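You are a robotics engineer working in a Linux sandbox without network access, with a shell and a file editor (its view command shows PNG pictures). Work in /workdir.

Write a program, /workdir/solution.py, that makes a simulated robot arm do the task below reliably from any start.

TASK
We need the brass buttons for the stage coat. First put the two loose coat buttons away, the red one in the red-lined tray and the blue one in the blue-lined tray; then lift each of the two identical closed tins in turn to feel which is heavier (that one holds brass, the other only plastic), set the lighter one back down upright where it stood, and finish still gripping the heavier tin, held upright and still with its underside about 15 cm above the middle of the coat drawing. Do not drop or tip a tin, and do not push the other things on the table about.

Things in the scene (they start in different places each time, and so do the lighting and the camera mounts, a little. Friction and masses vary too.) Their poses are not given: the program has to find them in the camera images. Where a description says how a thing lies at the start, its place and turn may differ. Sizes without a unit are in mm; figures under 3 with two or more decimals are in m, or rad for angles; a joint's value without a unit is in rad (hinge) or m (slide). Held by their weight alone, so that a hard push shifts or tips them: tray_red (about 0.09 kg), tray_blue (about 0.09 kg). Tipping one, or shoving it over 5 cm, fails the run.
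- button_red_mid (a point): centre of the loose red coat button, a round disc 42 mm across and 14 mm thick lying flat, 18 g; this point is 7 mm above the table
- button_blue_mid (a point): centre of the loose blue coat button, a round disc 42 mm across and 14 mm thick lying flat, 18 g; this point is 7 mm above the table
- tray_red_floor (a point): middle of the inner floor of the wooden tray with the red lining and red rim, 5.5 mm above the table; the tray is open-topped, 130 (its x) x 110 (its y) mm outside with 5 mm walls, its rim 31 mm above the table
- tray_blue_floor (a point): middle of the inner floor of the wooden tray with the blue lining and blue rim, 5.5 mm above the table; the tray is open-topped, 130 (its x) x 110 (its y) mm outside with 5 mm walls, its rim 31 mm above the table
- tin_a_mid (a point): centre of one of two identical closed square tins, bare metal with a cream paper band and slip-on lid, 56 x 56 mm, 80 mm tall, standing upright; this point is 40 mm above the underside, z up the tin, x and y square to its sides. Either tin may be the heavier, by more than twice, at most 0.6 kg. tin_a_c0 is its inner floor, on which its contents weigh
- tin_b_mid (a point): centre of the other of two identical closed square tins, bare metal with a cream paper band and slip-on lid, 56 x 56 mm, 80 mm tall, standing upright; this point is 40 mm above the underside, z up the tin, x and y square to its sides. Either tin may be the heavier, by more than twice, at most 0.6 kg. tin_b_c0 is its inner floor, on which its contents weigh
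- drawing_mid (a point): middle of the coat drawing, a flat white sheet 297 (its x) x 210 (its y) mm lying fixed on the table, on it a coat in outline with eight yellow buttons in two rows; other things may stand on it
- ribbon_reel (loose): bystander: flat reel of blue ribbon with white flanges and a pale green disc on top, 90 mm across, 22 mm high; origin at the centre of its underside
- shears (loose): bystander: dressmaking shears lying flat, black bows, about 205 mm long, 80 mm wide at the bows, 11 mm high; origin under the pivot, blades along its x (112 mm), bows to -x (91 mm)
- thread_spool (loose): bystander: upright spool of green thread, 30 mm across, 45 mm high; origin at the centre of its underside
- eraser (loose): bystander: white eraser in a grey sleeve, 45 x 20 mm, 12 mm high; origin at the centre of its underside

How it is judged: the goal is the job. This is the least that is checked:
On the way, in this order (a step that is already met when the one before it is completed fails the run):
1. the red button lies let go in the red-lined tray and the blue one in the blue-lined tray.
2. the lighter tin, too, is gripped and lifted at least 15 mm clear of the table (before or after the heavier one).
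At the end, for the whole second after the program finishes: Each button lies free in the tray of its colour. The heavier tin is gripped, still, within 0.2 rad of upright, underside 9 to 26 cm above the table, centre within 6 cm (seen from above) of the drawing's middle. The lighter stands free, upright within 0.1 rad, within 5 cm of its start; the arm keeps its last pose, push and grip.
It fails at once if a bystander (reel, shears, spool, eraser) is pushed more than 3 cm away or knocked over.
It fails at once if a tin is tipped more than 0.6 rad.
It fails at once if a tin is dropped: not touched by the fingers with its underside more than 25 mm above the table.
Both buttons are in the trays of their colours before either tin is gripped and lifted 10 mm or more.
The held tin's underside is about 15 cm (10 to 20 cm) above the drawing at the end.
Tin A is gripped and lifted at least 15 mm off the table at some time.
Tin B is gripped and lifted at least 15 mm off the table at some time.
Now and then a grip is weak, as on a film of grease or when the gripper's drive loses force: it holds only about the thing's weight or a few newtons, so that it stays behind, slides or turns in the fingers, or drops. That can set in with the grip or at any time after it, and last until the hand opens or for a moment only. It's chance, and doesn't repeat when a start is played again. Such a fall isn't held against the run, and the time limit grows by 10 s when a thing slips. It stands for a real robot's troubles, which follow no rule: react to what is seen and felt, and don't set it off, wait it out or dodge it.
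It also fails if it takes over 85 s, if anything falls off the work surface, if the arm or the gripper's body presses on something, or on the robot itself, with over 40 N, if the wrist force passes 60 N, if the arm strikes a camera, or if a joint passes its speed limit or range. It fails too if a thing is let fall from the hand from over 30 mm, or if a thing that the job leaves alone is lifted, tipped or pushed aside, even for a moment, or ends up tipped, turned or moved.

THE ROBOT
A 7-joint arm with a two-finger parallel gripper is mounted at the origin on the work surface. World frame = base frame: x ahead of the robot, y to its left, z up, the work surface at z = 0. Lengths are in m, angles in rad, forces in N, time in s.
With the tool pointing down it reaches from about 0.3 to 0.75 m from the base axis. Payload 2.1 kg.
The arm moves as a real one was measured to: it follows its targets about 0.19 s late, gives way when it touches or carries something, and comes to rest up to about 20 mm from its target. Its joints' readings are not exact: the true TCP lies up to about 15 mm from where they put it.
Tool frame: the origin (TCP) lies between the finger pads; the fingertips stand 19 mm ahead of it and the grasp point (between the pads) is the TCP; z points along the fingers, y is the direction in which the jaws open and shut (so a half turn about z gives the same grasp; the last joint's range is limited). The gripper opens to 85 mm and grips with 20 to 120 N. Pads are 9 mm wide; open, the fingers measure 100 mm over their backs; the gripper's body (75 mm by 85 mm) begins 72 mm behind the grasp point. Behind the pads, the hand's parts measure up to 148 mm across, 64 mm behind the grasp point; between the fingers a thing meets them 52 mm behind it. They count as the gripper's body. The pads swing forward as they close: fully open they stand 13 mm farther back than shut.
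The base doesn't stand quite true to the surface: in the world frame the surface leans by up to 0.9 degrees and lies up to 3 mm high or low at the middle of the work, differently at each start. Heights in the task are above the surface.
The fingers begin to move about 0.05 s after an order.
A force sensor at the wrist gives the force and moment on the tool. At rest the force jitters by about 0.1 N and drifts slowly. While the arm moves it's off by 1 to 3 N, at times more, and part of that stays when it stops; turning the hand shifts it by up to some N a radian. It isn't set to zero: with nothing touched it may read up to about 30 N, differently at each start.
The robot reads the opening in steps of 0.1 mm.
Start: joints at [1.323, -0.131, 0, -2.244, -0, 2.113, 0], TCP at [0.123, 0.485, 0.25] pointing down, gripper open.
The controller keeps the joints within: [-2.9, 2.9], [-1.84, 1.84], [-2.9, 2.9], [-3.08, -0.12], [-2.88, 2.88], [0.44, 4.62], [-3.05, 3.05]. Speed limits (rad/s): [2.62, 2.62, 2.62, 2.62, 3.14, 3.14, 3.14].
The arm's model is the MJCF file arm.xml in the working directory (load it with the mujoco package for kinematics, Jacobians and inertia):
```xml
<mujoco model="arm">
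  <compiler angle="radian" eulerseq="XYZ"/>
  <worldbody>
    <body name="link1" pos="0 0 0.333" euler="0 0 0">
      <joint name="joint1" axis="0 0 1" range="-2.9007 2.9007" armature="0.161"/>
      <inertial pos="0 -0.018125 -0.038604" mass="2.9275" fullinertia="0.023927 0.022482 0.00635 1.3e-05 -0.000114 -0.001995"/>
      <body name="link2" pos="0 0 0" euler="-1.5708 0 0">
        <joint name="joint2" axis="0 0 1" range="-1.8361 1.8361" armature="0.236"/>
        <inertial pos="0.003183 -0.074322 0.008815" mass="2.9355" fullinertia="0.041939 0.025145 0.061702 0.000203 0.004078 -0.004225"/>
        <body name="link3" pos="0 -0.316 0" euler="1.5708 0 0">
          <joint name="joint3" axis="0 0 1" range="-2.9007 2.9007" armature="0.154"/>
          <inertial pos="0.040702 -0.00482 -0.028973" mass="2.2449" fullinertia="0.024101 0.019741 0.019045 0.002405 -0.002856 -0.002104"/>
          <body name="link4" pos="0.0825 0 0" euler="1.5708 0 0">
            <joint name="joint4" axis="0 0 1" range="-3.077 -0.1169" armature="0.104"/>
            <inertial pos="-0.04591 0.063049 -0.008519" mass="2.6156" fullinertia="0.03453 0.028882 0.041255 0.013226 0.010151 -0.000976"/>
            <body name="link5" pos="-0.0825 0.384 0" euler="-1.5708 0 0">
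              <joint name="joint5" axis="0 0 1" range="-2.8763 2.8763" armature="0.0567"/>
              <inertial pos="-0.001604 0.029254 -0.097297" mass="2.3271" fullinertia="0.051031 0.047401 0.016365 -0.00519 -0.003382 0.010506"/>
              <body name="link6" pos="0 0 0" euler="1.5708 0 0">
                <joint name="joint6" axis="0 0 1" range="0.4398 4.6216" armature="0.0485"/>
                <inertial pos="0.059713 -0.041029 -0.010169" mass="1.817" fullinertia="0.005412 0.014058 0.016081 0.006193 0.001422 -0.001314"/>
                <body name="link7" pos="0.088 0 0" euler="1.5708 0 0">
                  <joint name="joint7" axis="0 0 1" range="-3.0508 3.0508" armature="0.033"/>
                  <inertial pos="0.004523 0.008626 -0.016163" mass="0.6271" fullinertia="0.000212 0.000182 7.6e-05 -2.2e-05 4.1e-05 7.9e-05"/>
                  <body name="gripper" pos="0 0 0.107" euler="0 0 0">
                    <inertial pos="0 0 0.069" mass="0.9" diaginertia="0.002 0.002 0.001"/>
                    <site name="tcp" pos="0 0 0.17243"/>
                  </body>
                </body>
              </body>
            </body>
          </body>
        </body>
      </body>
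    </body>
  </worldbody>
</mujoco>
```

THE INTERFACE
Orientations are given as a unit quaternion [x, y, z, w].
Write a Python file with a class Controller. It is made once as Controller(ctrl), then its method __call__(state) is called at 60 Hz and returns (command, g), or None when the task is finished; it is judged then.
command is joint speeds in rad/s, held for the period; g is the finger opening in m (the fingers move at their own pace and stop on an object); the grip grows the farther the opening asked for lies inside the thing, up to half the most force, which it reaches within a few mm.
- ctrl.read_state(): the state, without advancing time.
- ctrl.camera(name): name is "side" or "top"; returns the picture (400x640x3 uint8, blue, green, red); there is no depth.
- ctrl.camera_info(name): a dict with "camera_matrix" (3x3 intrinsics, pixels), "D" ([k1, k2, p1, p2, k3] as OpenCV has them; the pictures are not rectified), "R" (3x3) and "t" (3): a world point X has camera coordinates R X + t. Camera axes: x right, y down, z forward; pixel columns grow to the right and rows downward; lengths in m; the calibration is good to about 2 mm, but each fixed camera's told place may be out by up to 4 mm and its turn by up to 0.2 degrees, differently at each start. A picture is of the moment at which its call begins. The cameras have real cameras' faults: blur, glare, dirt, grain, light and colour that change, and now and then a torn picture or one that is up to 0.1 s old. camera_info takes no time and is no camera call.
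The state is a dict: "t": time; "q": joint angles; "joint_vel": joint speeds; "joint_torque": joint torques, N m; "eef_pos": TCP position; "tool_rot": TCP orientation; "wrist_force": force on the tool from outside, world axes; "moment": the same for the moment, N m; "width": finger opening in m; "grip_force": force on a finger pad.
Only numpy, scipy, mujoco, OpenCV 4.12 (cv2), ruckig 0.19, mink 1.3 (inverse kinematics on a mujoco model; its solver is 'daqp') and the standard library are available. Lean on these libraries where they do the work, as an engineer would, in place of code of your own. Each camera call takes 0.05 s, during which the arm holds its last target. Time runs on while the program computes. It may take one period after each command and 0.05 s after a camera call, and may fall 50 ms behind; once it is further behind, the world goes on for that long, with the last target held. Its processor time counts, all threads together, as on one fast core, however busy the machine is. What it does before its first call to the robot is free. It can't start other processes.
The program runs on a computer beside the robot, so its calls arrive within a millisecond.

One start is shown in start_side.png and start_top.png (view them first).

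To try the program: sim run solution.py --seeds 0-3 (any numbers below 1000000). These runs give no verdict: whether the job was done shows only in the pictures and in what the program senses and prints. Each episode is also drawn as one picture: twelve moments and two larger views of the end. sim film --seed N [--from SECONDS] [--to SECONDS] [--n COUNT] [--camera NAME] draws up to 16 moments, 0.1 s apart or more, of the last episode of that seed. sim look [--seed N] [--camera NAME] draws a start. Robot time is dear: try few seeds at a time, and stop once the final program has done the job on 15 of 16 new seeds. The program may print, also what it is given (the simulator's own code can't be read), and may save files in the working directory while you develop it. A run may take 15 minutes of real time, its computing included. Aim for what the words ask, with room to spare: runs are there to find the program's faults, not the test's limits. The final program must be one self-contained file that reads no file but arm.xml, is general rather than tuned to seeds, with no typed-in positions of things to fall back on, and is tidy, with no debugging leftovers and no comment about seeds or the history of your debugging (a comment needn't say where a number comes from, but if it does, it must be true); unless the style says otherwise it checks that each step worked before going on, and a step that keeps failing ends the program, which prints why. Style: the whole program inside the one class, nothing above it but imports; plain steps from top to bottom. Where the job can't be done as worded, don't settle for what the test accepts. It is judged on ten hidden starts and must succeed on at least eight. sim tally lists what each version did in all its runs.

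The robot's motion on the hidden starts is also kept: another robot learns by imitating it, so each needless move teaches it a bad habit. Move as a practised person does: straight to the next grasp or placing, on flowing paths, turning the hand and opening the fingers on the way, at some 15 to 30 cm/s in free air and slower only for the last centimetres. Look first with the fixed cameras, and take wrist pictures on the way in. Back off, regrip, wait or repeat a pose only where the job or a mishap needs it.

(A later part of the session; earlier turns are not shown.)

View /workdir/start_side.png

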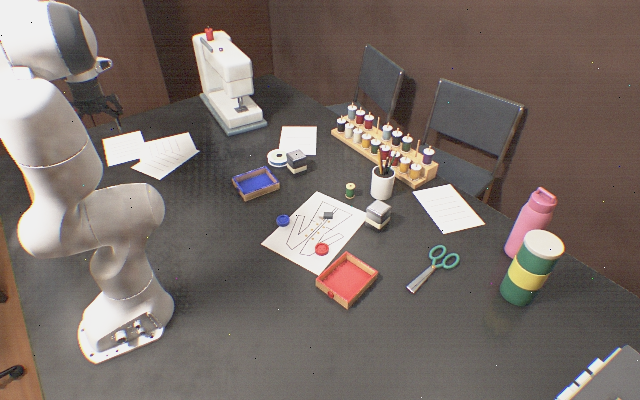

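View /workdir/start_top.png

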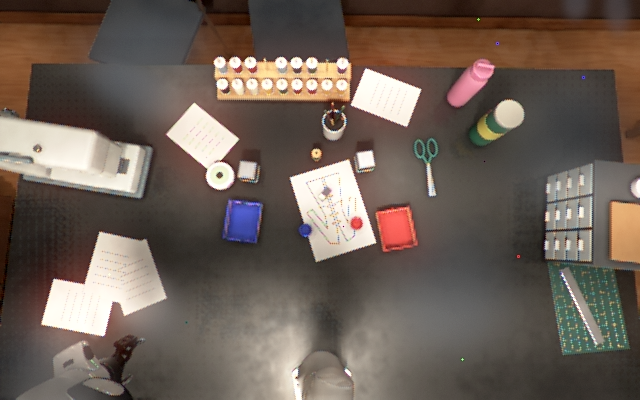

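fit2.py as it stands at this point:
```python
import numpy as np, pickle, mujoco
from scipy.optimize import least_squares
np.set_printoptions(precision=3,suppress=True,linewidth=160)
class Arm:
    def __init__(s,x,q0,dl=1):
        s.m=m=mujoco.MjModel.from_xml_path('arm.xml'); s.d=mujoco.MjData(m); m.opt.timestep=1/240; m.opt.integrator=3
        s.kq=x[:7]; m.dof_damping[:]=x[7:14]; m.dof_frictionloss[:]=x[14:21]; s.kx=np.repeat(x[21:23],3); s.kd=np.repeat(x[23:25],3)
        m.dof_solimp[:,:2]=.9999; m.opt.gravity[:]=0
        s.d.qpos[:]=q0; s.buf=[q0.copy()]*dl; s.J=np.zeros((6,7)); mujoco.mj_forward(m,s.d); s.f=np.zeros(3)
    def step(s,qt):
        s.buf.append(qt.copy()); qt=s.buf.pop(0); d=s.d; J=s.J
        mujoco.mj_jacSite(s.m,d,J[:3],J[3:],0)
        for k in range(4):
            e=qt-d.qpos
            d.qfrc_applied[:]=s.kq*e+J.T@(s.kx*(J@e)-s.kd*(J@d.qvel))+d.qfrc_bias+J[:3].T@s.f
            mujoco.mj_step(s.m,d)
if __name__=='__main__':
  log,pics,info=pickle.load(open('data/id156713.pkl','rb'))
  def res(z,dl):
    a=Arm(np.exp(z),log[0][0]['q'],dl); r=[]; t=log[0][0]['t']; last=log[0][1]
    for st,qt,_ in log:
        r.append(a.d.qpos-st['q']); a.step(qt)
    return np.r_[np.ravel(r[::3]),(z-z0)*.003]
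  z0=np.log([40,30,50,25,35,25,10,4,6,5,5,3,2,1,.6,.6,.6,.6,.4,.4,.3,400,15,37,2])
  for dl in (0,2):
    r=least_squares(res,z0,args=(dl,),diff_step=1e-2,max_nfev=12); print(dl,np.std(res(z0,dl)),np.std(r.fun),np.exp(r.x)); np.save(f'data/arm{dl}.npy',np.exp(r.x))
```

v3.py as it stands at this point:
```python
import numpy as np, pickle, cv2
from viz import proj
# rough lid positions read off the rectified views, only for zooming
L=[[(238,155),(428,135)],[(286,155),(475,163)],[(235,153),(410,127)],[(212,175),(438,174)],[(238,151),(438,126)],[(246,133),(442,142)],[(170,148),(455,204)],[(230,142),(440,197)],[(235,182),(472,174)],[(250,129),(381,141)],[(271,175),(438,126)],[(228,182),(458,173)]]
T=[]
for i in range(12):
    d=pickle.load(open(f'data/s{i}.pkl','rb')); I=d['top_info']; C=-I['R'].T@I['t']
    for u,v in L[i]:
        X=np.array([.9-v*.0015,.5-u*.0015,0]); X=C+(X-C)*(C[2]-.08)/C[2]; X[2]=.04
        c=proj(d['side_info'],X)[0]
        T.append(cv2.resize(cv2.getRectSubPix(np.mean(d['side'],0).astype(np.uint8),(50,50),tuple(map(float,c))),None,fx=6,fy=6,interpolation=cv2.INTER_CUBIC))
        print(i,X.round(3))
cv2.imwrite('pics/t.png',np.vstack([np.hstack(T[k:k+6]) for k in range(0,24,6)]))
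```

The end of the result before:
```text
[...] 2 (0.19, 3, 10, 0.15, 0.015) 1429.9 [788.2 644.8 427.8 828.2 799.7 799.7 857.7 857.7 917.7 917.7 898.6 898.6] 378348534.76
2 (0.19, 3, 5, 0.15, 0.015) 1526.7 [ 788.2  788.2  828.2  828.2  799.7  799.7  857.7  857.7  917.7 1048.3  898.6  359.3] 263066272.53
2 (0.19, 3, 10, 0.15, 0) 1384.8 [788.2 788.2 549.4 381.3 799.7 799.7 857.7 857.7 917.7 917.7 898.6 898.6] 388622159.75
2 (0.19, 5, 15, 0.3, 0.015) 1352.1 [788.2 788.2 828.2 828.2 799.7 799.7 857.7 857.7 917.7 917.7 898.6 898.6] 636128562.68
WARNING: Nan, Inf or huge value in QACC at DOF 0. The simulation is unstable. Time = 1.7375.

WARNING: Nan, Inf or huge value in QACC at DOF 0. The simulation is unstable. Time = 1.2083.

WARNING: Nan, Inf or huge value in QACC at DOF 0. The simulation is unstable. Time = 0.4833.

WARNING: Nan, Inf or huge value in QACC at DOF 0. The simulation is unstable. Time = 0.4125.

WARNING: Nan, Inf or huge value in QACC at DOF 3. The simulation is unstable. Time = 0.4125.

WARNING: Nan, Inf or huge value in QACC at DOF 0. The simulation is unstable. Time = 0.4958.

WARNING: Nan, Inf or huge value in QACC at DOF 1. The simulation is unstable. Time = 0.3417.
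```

```bash
cd /workdir; rm -f MUJOCO_LOG.TXT; cat > ident2.py <<'E'
import numpy as np, pickle, mujoco
from scipy.spatial.transform import Rotation as Ro
class Controller:
    def __init__(s, ctrl):
        s.c=ctrl; s.m=mujoco.MjModel.from_xml_path('arm.xml'); s.d=mujoco.MjData(s.m); s.g=s.run(); s.log=[]; s.pics=[]
    def fk(s,q):
        s.d.qpos[:]=q; mujoco.mj_kinematics(s.m,s.d); mujoco.mj_comPos(s.m,s.d)
        return s.d.site_xpos[0].copy(), s.d.site_xmat[0].reshape(3,3).copy()
    def ik(s,q,p,yaw):
        R=Ro.from_euler('xz',[np.pi,yaw]).as_matrix(); q=q.copy()
        for i in range(2):
            P,Q=s.fk(q); J=np.zeros((6,7)); mujoco.mj_jacSite(s.m,s.d,J[:3],J[3:],0)
            e=np.r_[p-P,Ro.from_matrix(R@Q.T).as_rotvec()]; k=[0,1,3,4,5,6]
            q[k]+=np.linalg.solve(J[:,k],e)
        return q
    def snap(s):
        s.pics.append(dict(st=s.c.read_state(),top=[s.c.camera('top') for i in range(3)],side=[s.c.camera('side') for i in range(3)]))
    def run(s):
        s.snap()
        p=s.st['eef_pos'].copy(); yaw=1.323; q=s.ik(s.st['q'],p,yaw); qt=s.st['q'].copy(); I=np.zeros(7); vp=np.zeros(7)
        G1=(.19,1.5,4,.08,.012); G2=(.19,3,6,.15,.015)
        for P,Y,T,g,G in [((0.45,0.1,0.12),0,2.4,.085,G1),((0.45,0.1,0.05),0,.8,.085,G1),((0.44,-0.05,0.05),.9,1.3,.085,G1),((0.44,-0.05,0.05),.9,.3,.07,G1),((0.44,-0.05,0.05),.9,.3,.042,G1),((0.44,-0.05,0.05),-.6,1.3,.07,G1),((0.5,-0.05,0.15),0,1,.085,G2),((0.66,-0.15,0.15),0,1.3,.085,G2),((0.66,0.15,0.15),0.5,1.6,.085,G2),((0.66,0.15,0.175),0.5,.6,.085,G2),((0.45,0.1,0.12),0,1.4,.07,G2),((0.45,0.1,0.05),0,.8,.07,G2)]:
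            P=np.array(P); n=int(T*60); mx=0; out=[]
            for i in range(n+25):
                u=min(1,(i+1)/n); u=u**3*(10-15*u+6*u*u)
                e=q-s.st['q']; ev=vp-s.st['joint_vel']; mx=max(mx,np.linalg.norm(s.fk(q)[0]-s.st['eef_pos']))
                qn=s.ik(q,p+(P-p)*u,yaw+(Y-yaw)*u); v=(qn-q)*60; q=qn; a=(v-vp)*60; vp=v
                I+=G[2]*e/60; t=q+G[0]*v+G[4]*a+G[1]*e+G[3]*ev+I
                c=np.clip((t-qt)*60,-2.2,2.2); qt=qt+c/60
                s.log.append((s.st,qt.copy(),p+(P-p)*u))
                if i in (n,n+10,n+24): out.append(np.round((s.st['eef_pos']-P)*1e3,1))
                yield c,g
            p,yaw=P,Y; print(P,round(mx*1e3,1),*out, np.round(s.st['q']-q,3), s.st['wrist_force'].round(2)); s.snap()
        info={n:s.c.camera_info(n) for n in ('top','side')}
        pickle.dump((s.log,s.pics,info),open('data/jd%d.pkl'%int(abs(info['top']['t'][0])*1e7),'wb'))
    def __call__(s,st):
        s.st=st
        return next(s.g,None)
E
sim run ident2.py --seeds 5
```

```text
seed 5: stopped at 14.03 s: joint 6 passed its speed limit (14.03 s)
  peaks (forces smoothed over 0.04 s; joint_speed as a share of its limit): {'wrist_N': 24.52, 'joint_speed': 1.12}
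  printed:
    [0.45 0.1  0.12] 6.5 [-0.7  2.1 -0.3] [-0.6  1.9 -0.3] [-0.2  1.  -0.2] [ 0.001  0.001  0.001  0.001 -0.    -0.001  0.004] [ 1.79 -5.54 -1.11]
    [0.45 0.1  0.05] 9.2 [ 2.3  1.  -2.8] [4.4 1.5 0.7] [ 1.8  0.8 -0.8] [0.    0.006 0.001 0.004 0.    0.004 0.004] [ 1.97 -5.54 -1.27]
    [ 0.44 -0.05  0.05] 5.3 [-0.6  1.1  0.2] [-0.4  1.1  0.3] [-0.3  1.1  0.3] [ 0.001 -0.002  0.001 -0.001  0.    -0.001  0.003] [ 1.54 -5.08 -1.12]
    [ 0.44 -0.05  0.05] 1.2 [-0.2  1.1  0.4] [-0.2  0.9  0.4] [-0.2  0.6  0.4] [ 0.    -0.002  0.001 -0.001  0.    -0.001  0.001] [ 1.15 -5.02 -1.17]
    [ 0.44 -0.05  0.05] 0.7 [-0.1  0.4  0.4] [-0.1  0.4  0.4] [-0.1  0.3  0.4] [-0.    -0.002  0.001 -0.001  0.    -0.     0.   ] [ 1.45 -5.17 -1.2 ]
    [ 0.44 -0.05  0.05] 1.4 [ 0.  -0.4  0.5] [ 0.  -0.4  0.5] [ 0.  -0.4  0.5] [-0.001 -0.002  0.    -0.001  0.     0.    -0.001] [ 1.76 -5.88 -1.01]
    [ 0.5  -0.05  0.15] 55.9 [-5.6  0.8 -8.5] [18.6 -1.8 15.9] [14.  -1.2 -6.5] [ 0.001  0.015 -0.    -0.004  0.     0.123  0.016] [ 7.32 -6.14 -0.98]
seed 5 drawn, picture: /workdir/pics/film_16_5.png
1 run
```

```bash
cd /workdir; sed -i 's/G2=(.19,3,6,.15,.015)/G2=(.19,1.0,3,.04,.018)/' ident2.py; sim run ident2.py --seeds 5,9; ls data/jd*
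python - <<'E'
import re
s=open('fit2.py').read()
s=s[:s.index("if __name__")]+'''
def job(dl):
  logs=[pickle.load(open(f,'rb'))[0] for f in ('data/id156713.pkl','data/jd76402.pkl')]
  def res(z,dl):
    r=[]
    for log in logs:
      a=Arm(np.exp(z),log[0][0]['q'],dl)
      for st,qt,_ in log:
        r.append(a.d.qpos-st['q']); a.step(qt)
    return np.r_[np.ravel(r[::3]),(z-z0)*.004]
  z0=np.log([50,40,50,20,25,20,3,8,6,6,4,3,2.5,.5,.7,.7,.7,.5,.4,.5,.08,150,1,15,.2])
  r=least_squares(res,z0,args=(dl,),diff_step=None,x_scale=1,jac=lambda z,dl:(lambda f:np.array([(res(z+.02*e,dl)-f)/.02 for e in np.eye(25)]).T)(res(z,dl)),max_nfev=14); print(dl,np.std(r.fun),np.exp(r.x)); np.save(f'data/arm{dl}.npy',np.exp(r.x))
if __name__=='__main__':
  from multiprocessing import Pool
  Pool(4).map(job,[1,2,3,4])
'''
open('fit2.py','w').write(s)
E
OMP_NUM_THREADS=1 python fit2.py
```

```text
seed 5: ran (23.36 s, 0.06 s of it while the program computed)
  peaks (forces smoothed over 0.04 s; joint_speed as a share of its limit): {'wrist_N': 2.17, 'joint_speed': 0.68}
  printed:
    [0.45 0.1  0.12] 6.5 [-0.7  2.1 -0.3] [-0.6  1.9 -0.3] [-0.2  1.  -0.2] [ 0.001  0.001  0.001  0.001 -0.    -0.001  0.004] [ 1.79 -5.54 -1.11]
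    [0.45 0.1  0.05] 9.2 [ 2.3  1.  -2.8] [4.4 1.5 0.7] [ 1.8  0.8 -0.8] [0.    0.006 0.001 0.004 0.    0.004 0.004] [ 1.97 -5.54 -1.27]
    [ 0.44 -0.05  0.05] 5.3 [-0.6  1.1  0.2] [-0.4  1.1  0.3] [-0.3  1.1  0.3] [ 0.001 -0.002  0.001 -0.001  0.    -0.001  0.003] [ 1.54 -5.08 -1.12]
    [ 0.44 -0.05  0.05] 1.2 [-0.2  1.1  0.4] [-0.2  0.9  0.4] [-0.2  0.6  0.4] [ 0.    -0.002  0.001 -0.001  0.    -0.001  0.001] [ 1.15 -5.02 -1.17]
    [ 0.44 -0.05  0.05] 0.7 [-0.1  0.4  0.4] [-0.1  0.4  0.4] [-0.1  0.3  0.4] [-0.    -0.002  0.001 -0.001  0.    -0.     0.   ] [ 1.45 -5.17 -1.2 ]
    [ 0.44 -0.05  0.05] 1.4 [ 0.  -0.4  0.5] [ 0.  -0.4  0.5] [ 0.  -0.4  0.5] [-0.001 -0.002  0.    -0.001  0.     0.    -0.001] [ 1.76 -5.88 -1.01]
    [ 0.5  -0.05  0.15] 9.3 [-1.9  0.5 -0.5] [-1.9  0.5 -1.6] [0.3 0.3 1.1] [ 0.    -0.004  0.    -0.003  0.     0.003 -0.   ] [ 1.87 -5.49 -0.85]
    [ 0.66 -0.15  0.15] 8.0 [ 1.8 -0.5 -4.1] [ 2.2 -0.5 -3.2] [ 2.9 -0.7 -2.1] [ 0.002  0.013 -0.002  0.015  0.    -0.004  0.   ] [ 1.83 -5.51 -1.27]
    [0.66 0.15 0.15] 9.0 [ 0.9 -3.5 -1.9] [ 1.4 -3.  -0.1] [0.3 0.1 0.3] [-0.001 -0.003  0.001 -0.005  0.     0.007 -0.005] [ 1.22 -5.18 -0.8 ]
    [0.66  0.15  0.175] 4.8 [ 3.2 -0.2  3.2] [ 0.7 -0.8 -0.2] [ 0.6 -0.6 -0.2] [ 0.001  0.004 -0.002  0.006  0.    -0.005 -0.005] [ 1.78 -5.46 -1.02]
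    [0.45 0.1  0.12] 9.2 [-3.9 -0.6  1.9] [-3.8 -0.7  1.9] [-3.6 -0.8  1.9] [ 0.002 -0.015 -0.002 -0.013  0.    -0.     0.001] [ 1.8  -5.55 -1.09]
    [0.45 0.1  0.05] 9.9 [ 1.3  0.1 -2.9] [4.5 0.8 1.4] [ 2.1  0.3 -0.1] [ 0.002  0.003 -0.002  0.001  0.     0.007  0.001] [ 1.84 -5.66 -1.1 ]
seed 9: ran (23.36 s, 0.06 s of it while the program computed)
  peaks (forces smoothed over 0.04 s; joint_speed as a share of its limit): {'wrist_N': 2.18, 'joint_speed': 0.68}
  printed:
    [0.45 0.1  0.12] 6.5 [-0.7  2.1 -0.3] [-0.6  1.9 -0.3] [-0.2  1.  -0.2] [ 0.001  0.001  0.001  0.001  0.    -0.001  0.004] [-2.99 -2.01 -3.26]
    [0.45 0.1  0.05] 9.2 [ 2.3  1.  -2.8] [4.4 1.5 0.7] [ 1.8  0.9 -0.8] [0.    0.006 0.001 0.004 0.    0.004 0.004] [-2.95 -2.24 -3.45]
    [ 0.44 -0.05  0.05] 5.4 [-0.7  1.1  0.2] [-0.4  1.1  0.3] [-0.3  1.1  0.3] [ 0.001 -0.002  0.001 -0.001  0.    -0.001  0.003] [-2.64 -1.6  -3.49]
    [ 0.44 -0.05  0.05] 1.2 [-0.2  1.1  0.4] [-0.2  0.9  0.4] [-0.2  0.6  0.4] [ 0.    -0.002  0.001 -0.001  0.    -0.001  0.001] [-2.47 -1.92 -3.41]
    [ 0.44 -0.05  0.05] 0.7 [-0.1  0.5  0.4] [-0.1  0.3  0.4] [-0.1  0.3  0.4] [-0.    -0.002  0.001 -0.001  0.    -0.     0.   ] [-2.57 -2.01 -3.43]
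    [ 0.44 -0.05  0.05] 1.4 [ 0.  -0.4  0.5] [ 0.  -0.4  0.5] [ 0.  -0.4  0.5] [-0.001 -0.002  0.    -0.001  0.     0.    -0.001] [-3.3  -1.91 -3.34]
    [ 0.5  -0.05  0.15] 9.3 [-1.9  0.5 -0.5] [-1.9  0.5 -1.6] [0.3 0.3 1.1] [ 0.    -0.004  0.    -0.003  0.     0.003 -0.   ] [-3.3  -1.96 -3.22]
    [ 0.66 -0.15  0.15] 7.9 [ 1.8 -0.5 -4.1] [ 2.2 -0.6 -3.2] [ 2.9 -0.7 -2.1] [ 0.002  0.013 -0.002  0.015  0.    -0.004  0.   ] [-2.77 -2.17 -3.46]
    [0.66 0.15 0.15] 9.0 [ 0.9 -3.6 -1.9] [ 1.4 -3.  -0.1] [0.3 0.1 0.3] [-0.001 -0.003  0.001 -0.005  0.     0.007 -0.005] [-2.96 -1.86 -3.57]
    [0.66  0.15  0.175] 4.8 [ 3.2 -0.2  3.2] [ 0.7 -0.8 -0.2] [ 0.6 -0.6 -0.2] [ 0.001  0.004 -0.002  0.007  0.    -0.005 -0.005] [-2.56 -2.28 -3.41]
    [0.45 0.1  0.12] 9.2 [-3.9 -0.6  1.9] [-3.8 -0.7  1.9] [-3.6 -0.7  1.9] [ 0.002 -0.015 -0.002 -0.013  0.    -0.     0.001] [-2.73 -1.99 -3.41]
    [0.45 0.1  0.05] 9.9 [ 1.3  0.1 -2.9] [4.5 0.8 1.4] [ 2.1  0.3 -0.1] [ 0.001  0.002 -0.002  0.001  0.     0.007  0.001] [-2.81 -2.15 -3.27]
seed 5 drawn, picture: /workdir/pics/film_18_5.png
seed 9 drawn, picture: /workdir/pics/film_18_9.png
2 run
data/jd26249.pkl
data/jd76402.pkl
2 0.004610389145844509 [ 53.359  28.973  45.664  14.99  234.635  24.754   2.871   9.217   4.798  53.817   4.614   1.823   2.764   0.416   0.75    0.992   0.424   0.584   0.752
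   0.588   0.079 154.744   1.258  16.287   0.266]
4 0.004427326485213825 [ 75.286  35.291  51.764  24.452  36.638  32.053   6.118  10.619   5.301  68.342   6.031   2.934   2.704   0.685   0.902   1.222   0.475   0.843   1.014
   0.805   0.196 189.035   4.482  13.787   0.733]
1 0.004873441771752809 [ 44.982  25.385  49.928  12.317  77.134  21.11    2.291   8.295   4.435  26.769   4.066   2.931   2.662   0.366   0.685   0.883   0.552   0.502   0.703
   0.488   0.061 149.573   0.869  19.579   0.206]
3 0.004473082235075432 [ 62.768  32.019  48.602  19.237 348.752  28.642   3.976   9.865   5.035  63.342   5.324   2.966   2.836   0.511   0.829   1.108   0.414   0.697   0.977
   0.693   0.117 171.282   2.285  15.156   0.426]
```

```bash
cd /workdir; cat > fit3.py <<'E'
import numpy as np, pickle, mujoco
from scipy.ndimage import gaussian_filter1d as gf
np.set_printoptions(precision=3,suppress=True,linewidth=160)
m=mujoco.MjModel.from_xml_path('arm.xml'); d=mujoco.MjData(m); m.opt.gravity[:]=0
log=pickle.load(open('data/id156713.pkl','rb'))[0]+pickle.load(open('data/jd76402.pkl','rb'))[0]
q=np.array([l[0]['q'] for l in log]); v=np.array([l[0]['joint_vel'] for l in log]); qt=np.array([l[1] for l in log])
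a=gf(v,1.5,axis=0,order=1)*60
T=[];Js=[]
for i in range(len(q)):
    d.qpos[:]=q[i]; d.qvel[:]=v[i]; d.qacc[:]=a[i]; mujoco.mj_inverse(m,d); T.append(d.qfrc_inverse.copy()); J=np.zeros((6,7)); mujoco.mj_jacSite(m,d,J[:3],J[3:],0); Js.append(J)
T=np.array(T);Js=np.array(Js); S=np.tanh(v/.01)
for name in ('diag','diagT','full'):
  print(name)
  for j in (0,1,3,5,6):
    k=abs(v[:,j])>.02; y=(qt-q)[k,j]
    o=[1,3,5] if j in(1,3,5) else [0,6]
    A={'diag':np.c_[v[k,j],a[k,j],S[k,j]],'diagT':np.c_[v[k,j],a[k,j],T[k,j],S[k,j]],'full':np.c_[v[k][:,o],a[k][:,o],S[k][:,o]]}[name]
    x=np.linalg.lstsq(A,y,rcond=None)[0]; print(j,x,np.std(A@x-y).round(4),np.std(y-.19*v[k,j]-.015*a[k,j]).round(4))
E
python fit3.py
```

```text
diag
0 [0.187 0.019 0.01 ] 0.0063 0.0106
1 [0.226 0.032 0.023] 0.0167 0.0408
3 [0.249 0.027 0.016] 0.019 0.0455
5 [0.181 0.018 0.028] 0.0128 0.03
6 [0.195 0.014 0.024] 0.0122 0.0279
diagT
0 [0.187 0.019 0.    0.01 ] 0.0063 0.0106
1 [0.226 0.031 0.001 0.023] 0.0167 0.0408
3 [ 0.242  0.037 -0.017  0.021] 0.0161 0.0455
5 [0.182 0.019 0.021 0.027] 0.0129 0.03
6 [ 0.195  0.046 -0.937  0.024] 0.0119 0.0279
full
0 [ 0.184  0.002  0.018  0.001  0.011 -0.003] 0.0057 0.0106
1 [ 0.091  0.122  0.088  0.027  0.005  0.005  0.021  0.006 -0.004] 0.0081 0.0408
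3 [-0.059  0.301  0.099  0.008  0.024  0.003  0.013  0.014 -0.011] 0.01 0.0455
5 [ 0.031 -0.08   0.079  0.004 -0.005  0.012  0.009 -0.009  0.024] 0.0081 0.03
6 [-0.023  0.199  0.004  0.014  0.003  0.02 ] 0.0106 0.0279
```

```bash
cd /workdir; cat > per.py <<'E'
import itertools
import cv2
import numpy as np

class Per:
    AREA = (0.25, 0.80, -0.48, 0.48)
    CELL = 0.003
    BUTTON_R, BUTTON_H = 0.021, 0.014
    TIN_W, TIN_H, BAND = 0.056, 0.080, (0.018, 0.038)
    TRAY, TRAY_H = (0.130, 0.110), 0.031
    SHEET = (0.297, 0.210)

    def __init__(self, ctrl):
        self.ctrl = ctrl
        self.cameras = {}
        for name in ("side", "top"):
            info = ctrl.camera_info(name)
            K, R, t = (np.asarray(info[k], float) for k in ("camera_matrix", "R", "t"))
            self.cameras[name] = {
                "P": K @ np.c_[R, t], "eye": -R.T @ t,
                "maps": cv2.initUndistortRectifyMap(K, np.asarray(info["D"], float), None, K, (640, 400), cv2.CV_32FC1)}

    def look(self, name, count=3):
        shots = np.sort([self.ctrl.camera(name) for _ in range(count)], axis=0)
        image = shots[1:-1].mean(axis=0, dtype=np.float32)
        image = cv2.remap(image, *self.cameras[name]["maps"], cv2.INTER_CUBIC).clip(0, 255)
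        b, g, r = cv2.split(image)
        layers = cv2.merge([cv2.GaussianBlur((b + 2 * g + r) / 4, (0, 0), 0.6),
                            cv2.GaussianBlur(r - g, (0, 0), 1.0), cv2.GaussianBlur(g - b, (0, 0), 1.0)])
        gx, gy = (cv2.Scharr(layers, -1, *d, scale=1 / 32) for d in ((1, 0), (0, 1)))
        xx, yy, xy = (cv2.transform(p, np.ones((1, 3))) for p in (gx * gx, gy * gy, gx * gy))
        power = xx + yy
        floor = 4 + 6 * np.median(power[::4, ::4])
        norm = 1 / np.sqrt((power + floor) * (cv2.dilate(power, np.ones((3, 3))) + floor))
        edges = cv2.merge([(xx - yy) * norm, 2 * xy * norm])
        logs = np.log(cv2.GaussianBlur(image, (0, 0), 0.7) + 15)
        logs -= np.median(logs[100:300:4, 200:450:4], axis=(0, 1))
        b, g, r = cv2.split(logs)
        return {"name": name, "image": image, "edges": edges, "light": g, "red": r - np.maximum(g, b),
                "blue": b - np.maximum(g, r), "cream": (r + g) / 2 - b}

    def project(self, view, points):
        P = self.cameras[view["name"]]["P"].astype(np.float32)
        h = points.astype(np.float32).reshape(-1, 3) @ P[:, :3].T + P[:, 3]
        return (h[:, :2] / h[:, 2:]).reshape(*points.shape[:-1], 2)

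    @staticmethod
    def sample(layer, pixels):
        flat = pixels.astype(np.float32).reshape(-1, 2)
        rows = np.pad(flat, ((0, -len(flat) % 512), (0, 0))).reshape(-1, 512, 2)
        values = cv2.remap(layer, rows, None, cv2.INTER_LINEAR, borderMode=cv2.BORDER_REPLICATE)
        return values.reshape(-1, *layer.shape[2:])[:len(flat)].reshape(pixels.shape[:-1] + layer.shape[2:])

    def edge_match(self, view, a, b, count=5):
        start = self.project(view, a)
        run = self.project(view, b) - start
        mean = sum(self.sample(view["edges"], start + run * ((i + 1) / (count + 1))) for i in range(count)) / count
        dx, dy = run[..., 0], run[..., 1]
        return (mean[..., 0] * (dy * dy - dx * dx) - mean[..., 1] * 2 * dx * dy) / (dx * dx + dy * dy + 1e-6)

    @staticmethod
    def outline(poses, size, z):
        u, v = np.array([[1, -1, -1, 1], [1, 1, -1, -1]]) * np.reshape(size, (-1, 1)) / 2
        x, y, c, s = poses[:, :1], poses[:, 1:2], np.cos(poses[:, 2:3]), np.sin(poses[:, 2:3])
        return np.stack([x + c * u - s * v, y + s * u + c * v, np.broadcast_to(z, (len(poses), 4))], -1)

    def outline_match(self, view, corners, count=5):
        return self.edge_match(view, corners, np.roll(corners, -1, 1), count)

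    def circle_match(self, view, centres, radius):
        angle = np.linspace(0, 2 * np.pi, 20, endpoint=False)
        ring = centres[:, None] + 1.01 * radius * np.c_[np.cos(angle), np.sin(angle), 0 * angle]
        return self.outline_match(view, ring, 1), ring

    @staticmethod
    def climb(score, start, steps, reach=3, rounds=3):
        best = np.array(start, float)
        for _ in range(rounds):
            spans = [np.arange(-reach, reach + 1) * s if s else [0.0] for s in steps]
            trials = best + np.stack(np.meshgrid(*spans, indexing="ij"), -1).reshape(-1, len(best))
            values = score(trials)
            best, steps, reach = trials[values.argmax()], np.array(steps) / 2.5, 2
        return best, values.max()

    def grid(self, cell, z):
        x0, x1, y0, y1 = self.AREA
        return np.stack(np.meshgrid(np.arange(x0, x1, cell), np.arange(y0, y1, cell), [z], indexing="ij"), -1)[:, :, 0]

    def plan(self, view, layer, z):
        return self.sample(view[layer], self.project(view, self.grid(self.CELL, z)))

    def find_patch(self, plan, size, border, allowed=1):
        half = int((np.hypot(*size) / 2 + 1.5 * border) / self.CELL) if len(size) == 2 else int((size[0] + border) / self.CELL)
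        x, y = np.mgrid[-half:half + 1, -half:half + 1] * self.CELL
        best = (-np.inf, None)
        for yaw in np.radians(np.arange(-90, 90, 6)) if len(size) == 2 else [0.0]:
            u, v = x * np.cos(yaw) + y * np.sin(yaw), y * np.cos(yaw) - x * np.sin(yaw)
            out = np.maximum(abs(u) - size[0] / 2, abs(v) - size[1] / 2) if len(size) == 2 else np.hypot(x, y) - size[0]
            inside, around = (out <= 0) & (out > -3 * border), (out > 0) & (out < border)
            response = cv2.filter2D(plan, -1, inside / inside.sum() - around / around.sum()) * allowed
            i, j = np.unravel_index(response.argmax(), response.shape)
            if response[i, j] > best[0]:
                best = (response[i, j], np.array([self.AREA[0] + i * self.CELL, self.AREA[2] + j * self.CELL, yaw]))
        return best[1], best[0]

    def facing(self, view, corners):
        """How squarely each wall under the corners' edges faces the camera (0 if hidden)."""
        after = np.roll(corners, -1, 1)
        run, ray = after - corners, self.cameras[view["name"]]["eye"] - (after + corners) / 2
        cosine = (run[..., 1] * ray[..., 0] - run[..., 0] * ray[..., 1]) / np.linalg.norm(run, axis=-1) / np.linalg.norm(ray, axis=-1)
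        return np.clip(cosine / 0.35, 0, 1)

    def button_match(self, view, poses):
        top, ring = self.circle_match(view, np.c_[poses[:, :2], np.full(len(poses), self.BUTTON_H)], self.BUTTON_R)
        foot = self.outline_match(view, ring * [1, 1, 0.1], 1)
        near = self.facing(view, ring)
        return (top * (1 - near) + foot * near).mean(1)

    def tin_match(self, view, poses):
        """poses: x, y, yaw and height of the underside"""
        def ring(z):
            return self.outline(poses, self.TIN_W, poses[:, 3:4] + z)
        lid, foot = ring(self.TIN_H - 0.001), ring(0.0)
        score = self.outline_match(view, lid).sum(1)
        if view["name"] == "top":
            return score / 4
        seen = self.facing(view, foot)
        walls = sum(w * self.outline_match(view, ring(z)) for z, w in ((0, .4), (self.BAND[0], 1), (self.BAND[1], 1)))
        posts = self.edge_match(view, foot, lid) * np.maximum(seen, np.roll(seen, 1, 1))
        def cream(z):
            a = ring(z)
            return sum(self.sample(view["cream"], self.project(view, a + (np.roll(a, -1, 1) - a) * f)) for f in (.25, .5, .75)) / 3
        band = np.tanh((cream(np.mean(self.BAND)) - np.maximum(cream(0.052), cream(0.007))) / 0.1)
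        return (score + 0.5 * posts.sum(1) + 1.5 * ((walls + 1.5 * band) * seen).sum(1) / seen.sum(1)) / 11

    def find_tins(self, side, top):
        spots = self.grid(0.006, 0).reshape(-1, 3)[:, :2]
        spots = spots[np.linalg.norm(spots, axis=1) < 0.8]
        poses = np.vstack([np.c_[spots, np.full(len(spots), yaw), np.zeros(len(spots))] for yaw in np.arange(7) * np.pi / 14])
        lids = self.outline(poses, self.TIN_W, self.TIN_H)
        rough = sum(self.outline_match(view, lids, 3).sum(1) for view in (side, top))
        poses = poses[np.argsort(-rough)[:3000]]
        def score(p):
            return 0.7 * self.tin_match(side, p) + 0.3 * self.tin_match(top, p)
        values, found = score(poses), []
        for _ in range(6):
            found.append(self.climb(score, poses[values.argmax()], (0.002, 0.002, 0.07, 0)))
            values[np.linalg.norm(poses[:, :2] - poses[values.argmax(), :2], axis=1) < 0.02] = -np.inf
        found.sort(key=lambda f: -f[1])
        tins=[]
        for f in found:
            if all(np.linalg.norm(f[0][:2]-g[0][:2])>0.06 for g in tins): tins.append(f)
        return tins

    def survey(self):
        side, top = self.look("side", 4), self.look("top", 4)
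        self.views=side,top
        def both(layer, z, limit):
            return sum(self.plan(view, layer, z).clip(-limit, limit) for view in (side, top)) / 2
        out={}
        sheet, s0 = self.find_patch(both("light", 0, 1.0), self.SHEET, 0.02)
        sheet, s1 = self.climb(lambda p: self.outline_match(side, self.outline(p, self.SHEET, 0), 20).mean(1), sheet, (0.003, 0.003, 0.02), 4)
        out['sheet']=(sheet,s0,s1)
        trays={}
        for c in ("red","blue"):
            tray, s0 = self.find_patch(both(c, 0.02, 0.5), self.TRAY, 0.02)
            trays[c]=tray; out['tray'+c]=(tray,s0)
        def agree(shifts):
            return self.outline_match(top, self.outline(sheet + shifts, self.SHEET, 0), 20).mean(1) - 0.05*(shifts**2).sum(1)/.01**2
        shift, s = self.climb(agree, (0,0,0), (0.002,0.002,0), 8)
        out['shift']=(shift,s)
        P=self.cameras["top"]["P"]; P[:,3] += P[:,:3] @ shift
        cells=self.grid(self.CELL,0)
        free = np.ones(cells.shape[:2],bool)
        for x,y,yaw in trays.values():
            dx,dy=cells[...,0]-x,cells[...,1]-y
            free &= (abs(dx*np.cos(yaw)+dy*np.sin(yaw))>self.TRAY[0]/2+.012)|(abs(dy*np.cos(yaw)-dx*np.sin(yaw))>self.TRAY[1]/2+.012)
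        for c in ("red","blue"):
            b, s0 = self.find_patch(both(c, 0.01, 0.5), (self.BUTTON_R,), 0.012, free)
            b1, s1 = self.climb(lambda p: self.button_match(side,p)+self.button_match(top,p), b, (.0015,.0015,0))
            bs,_=self.climb(lambda p: self.button_match(side,p), b, (.0015,.0015,0))
            bt,_=self.climb(lambda p: self.button_match(top,p), b, (.0015,.0015,0))
            out['b'+c]=(b1,s0,s1,((b-b1)[:2]*1e3).round(1),((bs-bt)[:2]*1e3).round(1))
        out['tins']=self.find_tins(side,top)
        return out
E
cat > tper.py <<'E'
import pickle,time,sys,numpy as np,cv2
from per import Per
np.set_printoptions(precision=3,suppress=True,linewidth=160)
class Fake:
    def __init__(s,d): s.d=d; s.i=0
    def camera_info(s,n): return s.d[n+'_info']
    def camera(s,n): s.i+=1; return s.d[n][s.i%len(s.d[n])]
if __name__=='__main__':
  T=[]
  for i in range(12):
    p=Per(Fake(pickle.load(open(f'data/s{i}.pkl','rb')))); t=time.process_time(); o=p.survey(); print('seed',i,time.process_time()-t)
    for k,v in o.items():
        if k!='tins': print('  ',k,*[np.round(x,3) for x in v])
    side,top=p.views
    for f,s in o['tins'][:4]:
        a=p.climb(lambda q:p.tin_match(side,q),f,(.002,.002,.05,0)); b=p.climb(lambda q:p.tin_match(top,q),f,(.002,.002,.05,0))
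        print('   tin',f,round(s,2),round(a[1],2),round(b[1],2),((a[0]-b[0])[:3]*[1e3,1e3,57]).round(1))
    for f,s in o['tins'][:2]:
        c=p.project(side,np.r_[f[:2],.04]); im=cv2.resize(cv2.getRectSubPix(side['image'],(50,50),tuple(map(float,c))) if 0 else cv2.getRectSubPix(side['image'].astype(np.uint8),(50,50),tuple(map(float,c))),None,fx=6,fy=6,interpolation=cv2.INTER_CUBIC)
        for z in (0,.018,.038,.079):
            for u in (p.project(side,p.outline(f[None],.056,z))[0]-c+25)*6: cv2.circle(im,tuple(u.astype(int)),2,(0,0,255),-1)
        T.append(im)
  cv2.imwrite('pics/t.png',np.vstack([np.hstack(T[k:k+6]) for k in range(0,24,6)]))
E
python tper.py
```

View /workdir/pics/t.png

```text
seed 0 1.701626947
   sheet [ 0.53  -0.036  0.266] 0.69 0.77
   trayred [ 0.448  0.333 -0.314] 0.305
   trayblue [ 0.463 -0.219  0.105] 0.385
   shift [0.005 0.    0.   ] 0.807
   bred [0.438 0.152 0.   ] 0.291 1.646 [-2.1 -2.2] [0.5 2. ]
   bblue [ 0.422 -0.078  0.   ] 0.374 1.541 [-0.9  0. ] [-0.3 -1.6]
   tin [0.648 0.136 1.245 0.   ] 0.62 0.6 0.66 [0.  0.6 2.5]
   tin [ 0.672 -0.14   0.224  0.   ] 0.6 0.61 0.68 [-1.1 -4.8  1.6]
   tin [ 0.42  -0.263  0.017  0.   ] 0.33 0.44 0.19 [-9.9  3.   3.3]
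   tin [0.646 0.395 1.026 0.   ] 0.32 0.33 0.33 [3.4 0.5 0.9]
seed 1 1.715979206
   sheet [0.536 0.08  0.006] 0.709 0.764
   trayred [ 0.397 -0.273  0.314] 0.382
   trayblue [ 0.457  0.327 -1.571] 0.328
   shift [-0.002  0.01   0.   ] 0.724
   bred [ 0.474 -0.081  0.   ] 0.291 1.649 [ 0.6 -0.4] [-1.4 -1.2]
   bblue [0.481 0.166 0.   ] 0.34 1.466 [-0.2  2.1] [ 0.1 -0.8]
   tin [ 0.637 -0.212  0.236  0.   ] 0.7 0.7 0.77 [-3.2 -0.6 -0.3]
   tin [0.649 0.058 0.491 0.   ] 0.56 0.56 0.66 [ 2.8 -2.7  6.8]
   tin [0.419 0.273 0.076 0.   ] 0.32 0.4 0.33 [-8.8 -7.1 -1.8]
   tin [ 0.37  -0.31   0.241  0.   ] 0.3 0.38 0.3 [-0.9 -9.4  2.8]
seed 2 1.6816556709999997
   sheet [ 0.543 -0.014  0.068] 0.631 0.679
   trayred [ 0.379  0.279 -0.209] 0.244
   trayblue [ 0.493 -0.345 -0.314] 0.367
   shift [ 0.001 -0.003  0.   ] 0.803
   bred [ 0.472 -0.099  0.   ] 0.442 1.469 [0.2 0.5] [-0.2 -1.5]
   bblue [0.441 0.141 0.   ] 0.247 1.483 [1.1 0. ] [-0.4 -0.4]
   tin [0.654 0.145 0.    0.   ] 0.73 0.72 0.83 [ 1.7  2.7 -1.4]
   tin [ 0.687 -0.105  0.056  0.   ] 0.68 0.67 0.72 [-0.8 -1.4  2.3]
   tin [ 0.438 -0.372  1.246  0.   ] 0.3 0.42 0.16 [ 5.7 11.8 12.5]
   tin [ 0.588 -0.404  1.416  0.   ] 0.27 0.31 0.24 [-6.5  1.2 -2.6]
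seed 3 1.6801746900000003
   sheet [0.511 0.021 0.17 ] 0.52 0.667
   trayred [ 0.379 -0.354  0.   ] 0.416
   trayblue [ 0.364  0.273 -0.209] 0.345
   shift [0.003 0.002 0.   ] 0.8
   bred [0.49  0.132 0.   ] 0.306 1.457 [-0.4  0.4] [-0.4 -2.3]
   bblue [ 0.417 -0.121  0.   ] 0.26 1.327 [ 0.9 -1.7] [-3.2 -2.2]
   tin [ 0.622 -0.153  0.362  0.   ] 0.7 0.69 0.78 [1.6 1.9 1.5]
   tin [0.619 0.172 1.181 0.   ] 0.68 0.66 0.74 [ 0.5 -1.9  0.7]
   tin [0.31  0.237 1.461 0.   ] 0.38 0.46 0.23 [ 1.1 -2.2  2.2]
   tin [0.37  0.224 1.192 0.   ] 0.37 0.45 0.36 [ -5.2  -5.2 -11.7]
seed 4 1.740981528999999
   sheet [0.515 0.089 0.122] 0.787 0.672
   trayred [ 0.514  0.333 -0.209] 0.32
   trayblue [ 0.457 -0.366 -0.209] 0.348
   shift [-0.002 -0.004  0.   ] 0.722
   bred [ 0.525 -0.101  0.   ] 0.283 1.671 [ 3.6 -1.4] [0.4 0.1]
   bblue [0.465 0.17  0.   ] 0.353 1.414 [1.1 4.5] [-3.2  0. ]
   tin [ 0.692 -0.148  0.     0.   ] 0.65 0.59 0.81 [ 1.6 -1.5  1.1]
   tin [0.655 0.137 0.255 0.   ] 0.54 0.54 0.55 [ 1.9 -1.1  1. ]
   tin [0.654 0.313 1.01  0.   ] 0.34 0.37 0.45 [  8.2   7.9 -11.3]
   tin [ 0.517 -0.102  0.62   0.   ] 0.25 0.26 0.29 [-3.5 -7.  11.7]
seed 5 1.7304239829999997
   sheet [ 0.512 -0.034 -0.136] 0.625 0.743
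   trayred [ 0.457 -0.333 -0.105] 0.374
   trayblue [ 0.526  0.399 -0.209] 0.259
   shift [-0.001  0.     0.   ] 0.843
   bred [0.477 0.15  0.   ] 0.281 1.633 [1.1 0.2] [-1.7  2.8]
   bblue [ 0.486 -0.024  0.   ] 0.362 1.526 [0.7 0.4] [-1.1  0.4]
   tin [0.68  0.128 0.208 0.   ] 0.68 0.67 0.83 [0.  4.7 2.1]
   tin [ 0.668 -0.155  0.098  0.   ] 0.63 0.61 0.73 [-2.  -2.   4.8]
   tin [0.532 0.353 1.122 0.   ] 0.38 0.5 0.28 [ -1.2   8.8 -10.8]
   tin [0.57  0.45  1.133 0.   ] 0.37 0.43 0.29 [ 2.5 -2.  -6.2]
seed 6 1.7428395119999998
   sheet [ 0.531  0.014 -0.157] 0.735 0.797
   trayred [0.469 0.288 0.   ] 0.281
   trayblue [ 0.529 -0.345 -0.105] 0.34
   shift [-0.006 -0.007  0.   ] 0.771
   bred [ 0.525 -0.074  0.   ] 0.41 1.323 [ 1.4 -0.6] [-3.2 -2.3]
   bblue [0.439 0.083 0.   ] 0.362 1.655 [-0.4  0.9] [-2.  0.]
   tin [ 0.587 -0.168  0.081  0.   ] 0.72 0.69 0.82 [-1.3 -0.8  1.4]
   tin [0.666 0.236 0.306 0.   ] 0.64 0.57 0.81 [1.7 1.  3.5]
   tin [ 0.476 -0.377  1.509  0.   ] 0.32 0.51 0.02 [-6.  -8.6  7.4]
   tin [0.698 0.021 1.444 0.   ] 0.21 0.17 0.34 [ 1.3 -4.6 -3.1]
seed 7 1.7272064870000001
   sheet [ 0.54  -0.057 -0.342] 0.59 0.738
   trayred [ 0.418 -0.321  1.361] 0.297
   trayblue [0.499 0.369 0.209] 0.308
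   shift [ 0.001 -0.004  0.   ] 0.815
   bred [0.422 0.118 0.   ] 0.28 1.656 [-0.6 -3.9] [0.6 1.3]
   bblue [ 0.495 -0.054  0.   ] 0.318 1.539 [1.3 0.4] [-0.2 -1. ]
   tin [0.669 0.152 1.15  0.   ] 0.58 0.56 0.87 [ 2.9  5.2 -2.1]
   tin [ 0.59  -0.144  0.914  0.   ] 0.47 0.48 0.52 [-1.7 -2.5 -0.7]
   tin [0.46  0.316 0.185 0.   ] 0.39 0.42 0.34 [-1.1  1.7 -3.3]
   tin [0.414 0.109 0.962 0.   ] 0.26 0.23 0.38 [ 0.5  6.3 -7.3]
seed 8 1.7253355389999996
   sheet [ 0.504 -0.033  0.15 ] 0.805 0.906
   trayred [0.433 0.405 0.   ] 0.284
   trayblue [ 0.454 -0.342 -0.105] 0.376
   shift [0.002 0.004 0.   ] 0.881
   bred [0.504 0.095 0.   ] 0.267 1.624 [4.5 3.6] [-0.4 -2.4]
   bblue [ 0.496 -0.077  0.   ] 0.364 1.55 [ 0.2 -1.3] [-1.7 -2.9]
   tin [0.612 0.136 0.928 0.   ] 0.73 0.7 0.81 [0.8 0.3 1.4]
   tin [ 0.622 -0.203  0.236  0.   ] 0.73 0.69 0.83 [ 0.2 -0.3  1.6]
   tin [0.698 0.304 0.999 0.   ] 0.3 0.3 0.4 [5.3 5.2 7.2]
   tin [0.574 0.082 0.968 0.   ] 0.29 0.36 0.22 [ 6.6 -0.8  2.6]
seed 9 1.8985515419999999
   sheet [ 0.508 -0.084  0.323] 0.633 0.698
   trayred [ 0.499 -0.255  0.209] 0.389
   trayblue [0.508 0.315 0.209] 0.288
   shift [ 0.007 -0.002  0.   ] 0.62
   bred [ 0.432 -0.021  0.   ] 0.42 1.301 [0.9 2.7] [-2.4  1.1]
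   bblue [0.46  0.121 0.   ] 0.277 1.439 [3.  2.1] [-3.6 -3.6]
   tin [0.675 0.122 1.363 0.   ] 0.65 0.66 0.83 [-4.5 -2.8 -1. ]
   tin [ 0.658 -0.069  0.519  0.   ] 0.58 0.65 0.53 [-4.3 -4.3  4.9]
   tin [0.466 0.258 0.34  0.   ] 0.35 0.39 0.37 [-9.3 -3.7  3.8]
   tin [0.69  0.04  0.856 0.   ] 0.22 0.28 0.11 [ 1.2 -3.  -8. ]
seed 10 1.6507594670000003
   sheet [ 0.516 -0.063 -0.186] 0.713 0.807
   trayred [ 0.427  0.303 -0.209] 0.31
   trayblue [ 0.415 -0.342  0.209] 0.332
   shift [ 0.    -0.006  0.   ] 0.84
   bred [ 0.455 -0.105  0.   ] 0.422 1.652 [-1.3  0. ] [-0.6 -1.2]
   bblue [0.484 0.143 0.   ] 0.27 1.61 [3.  3.6] [0.7 3.5]
   tin [0.624 0.096 0.042 0.   ] 0.72 0.7 0.85 [-1.6  3.9  0.7]
   tin [ 0.691 -0.143  1.335  0.   ] 0.7 0.68 0.78 [-1.3 -1.5  0.5]
   tin [0.606 0.391 1.069 0.   ] 0.3 0.3 0.37 [-5.9  4.8  9.2]
seed 11 1.537847523
   sheet [ 0.526 -0.07  -0.205] 0.334 0.734
   trayred [ 0.382  0.27  -0.314] 0.297
   trayblue [ 0.46  -0.294  1.361] 0.221
   shift [-0.004  0.     0.   ] 0.219
   bred [ 0.494 -0.197  0.   ] 0.164 0.857 [1.7 2.3] [3.8 0.3]
   bblue [0.448 0.087 0.   ] 0.164 0.845 [-5.6 -6.2] [ 4.7 10.3]
   tin [ 0.618  0.152 -0.036  0.   ] 0.56 0.5 0.73 [ 0.8  1.5 -3.5]
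   tin [ 0.628 -0.175  0.589  0.   ] 0.44 0.46 0.45 [2.3 2.2 1.6]
   tin [ 0.414 -0.334  1.335  0.   ] 0.34 0.5 0.07 [ 5.8  7.9 12.2]
   tin [0.626 0.362 1.046 0.   ] 0.27 0.27 0.34 [5.6 8.4 1.8]
```

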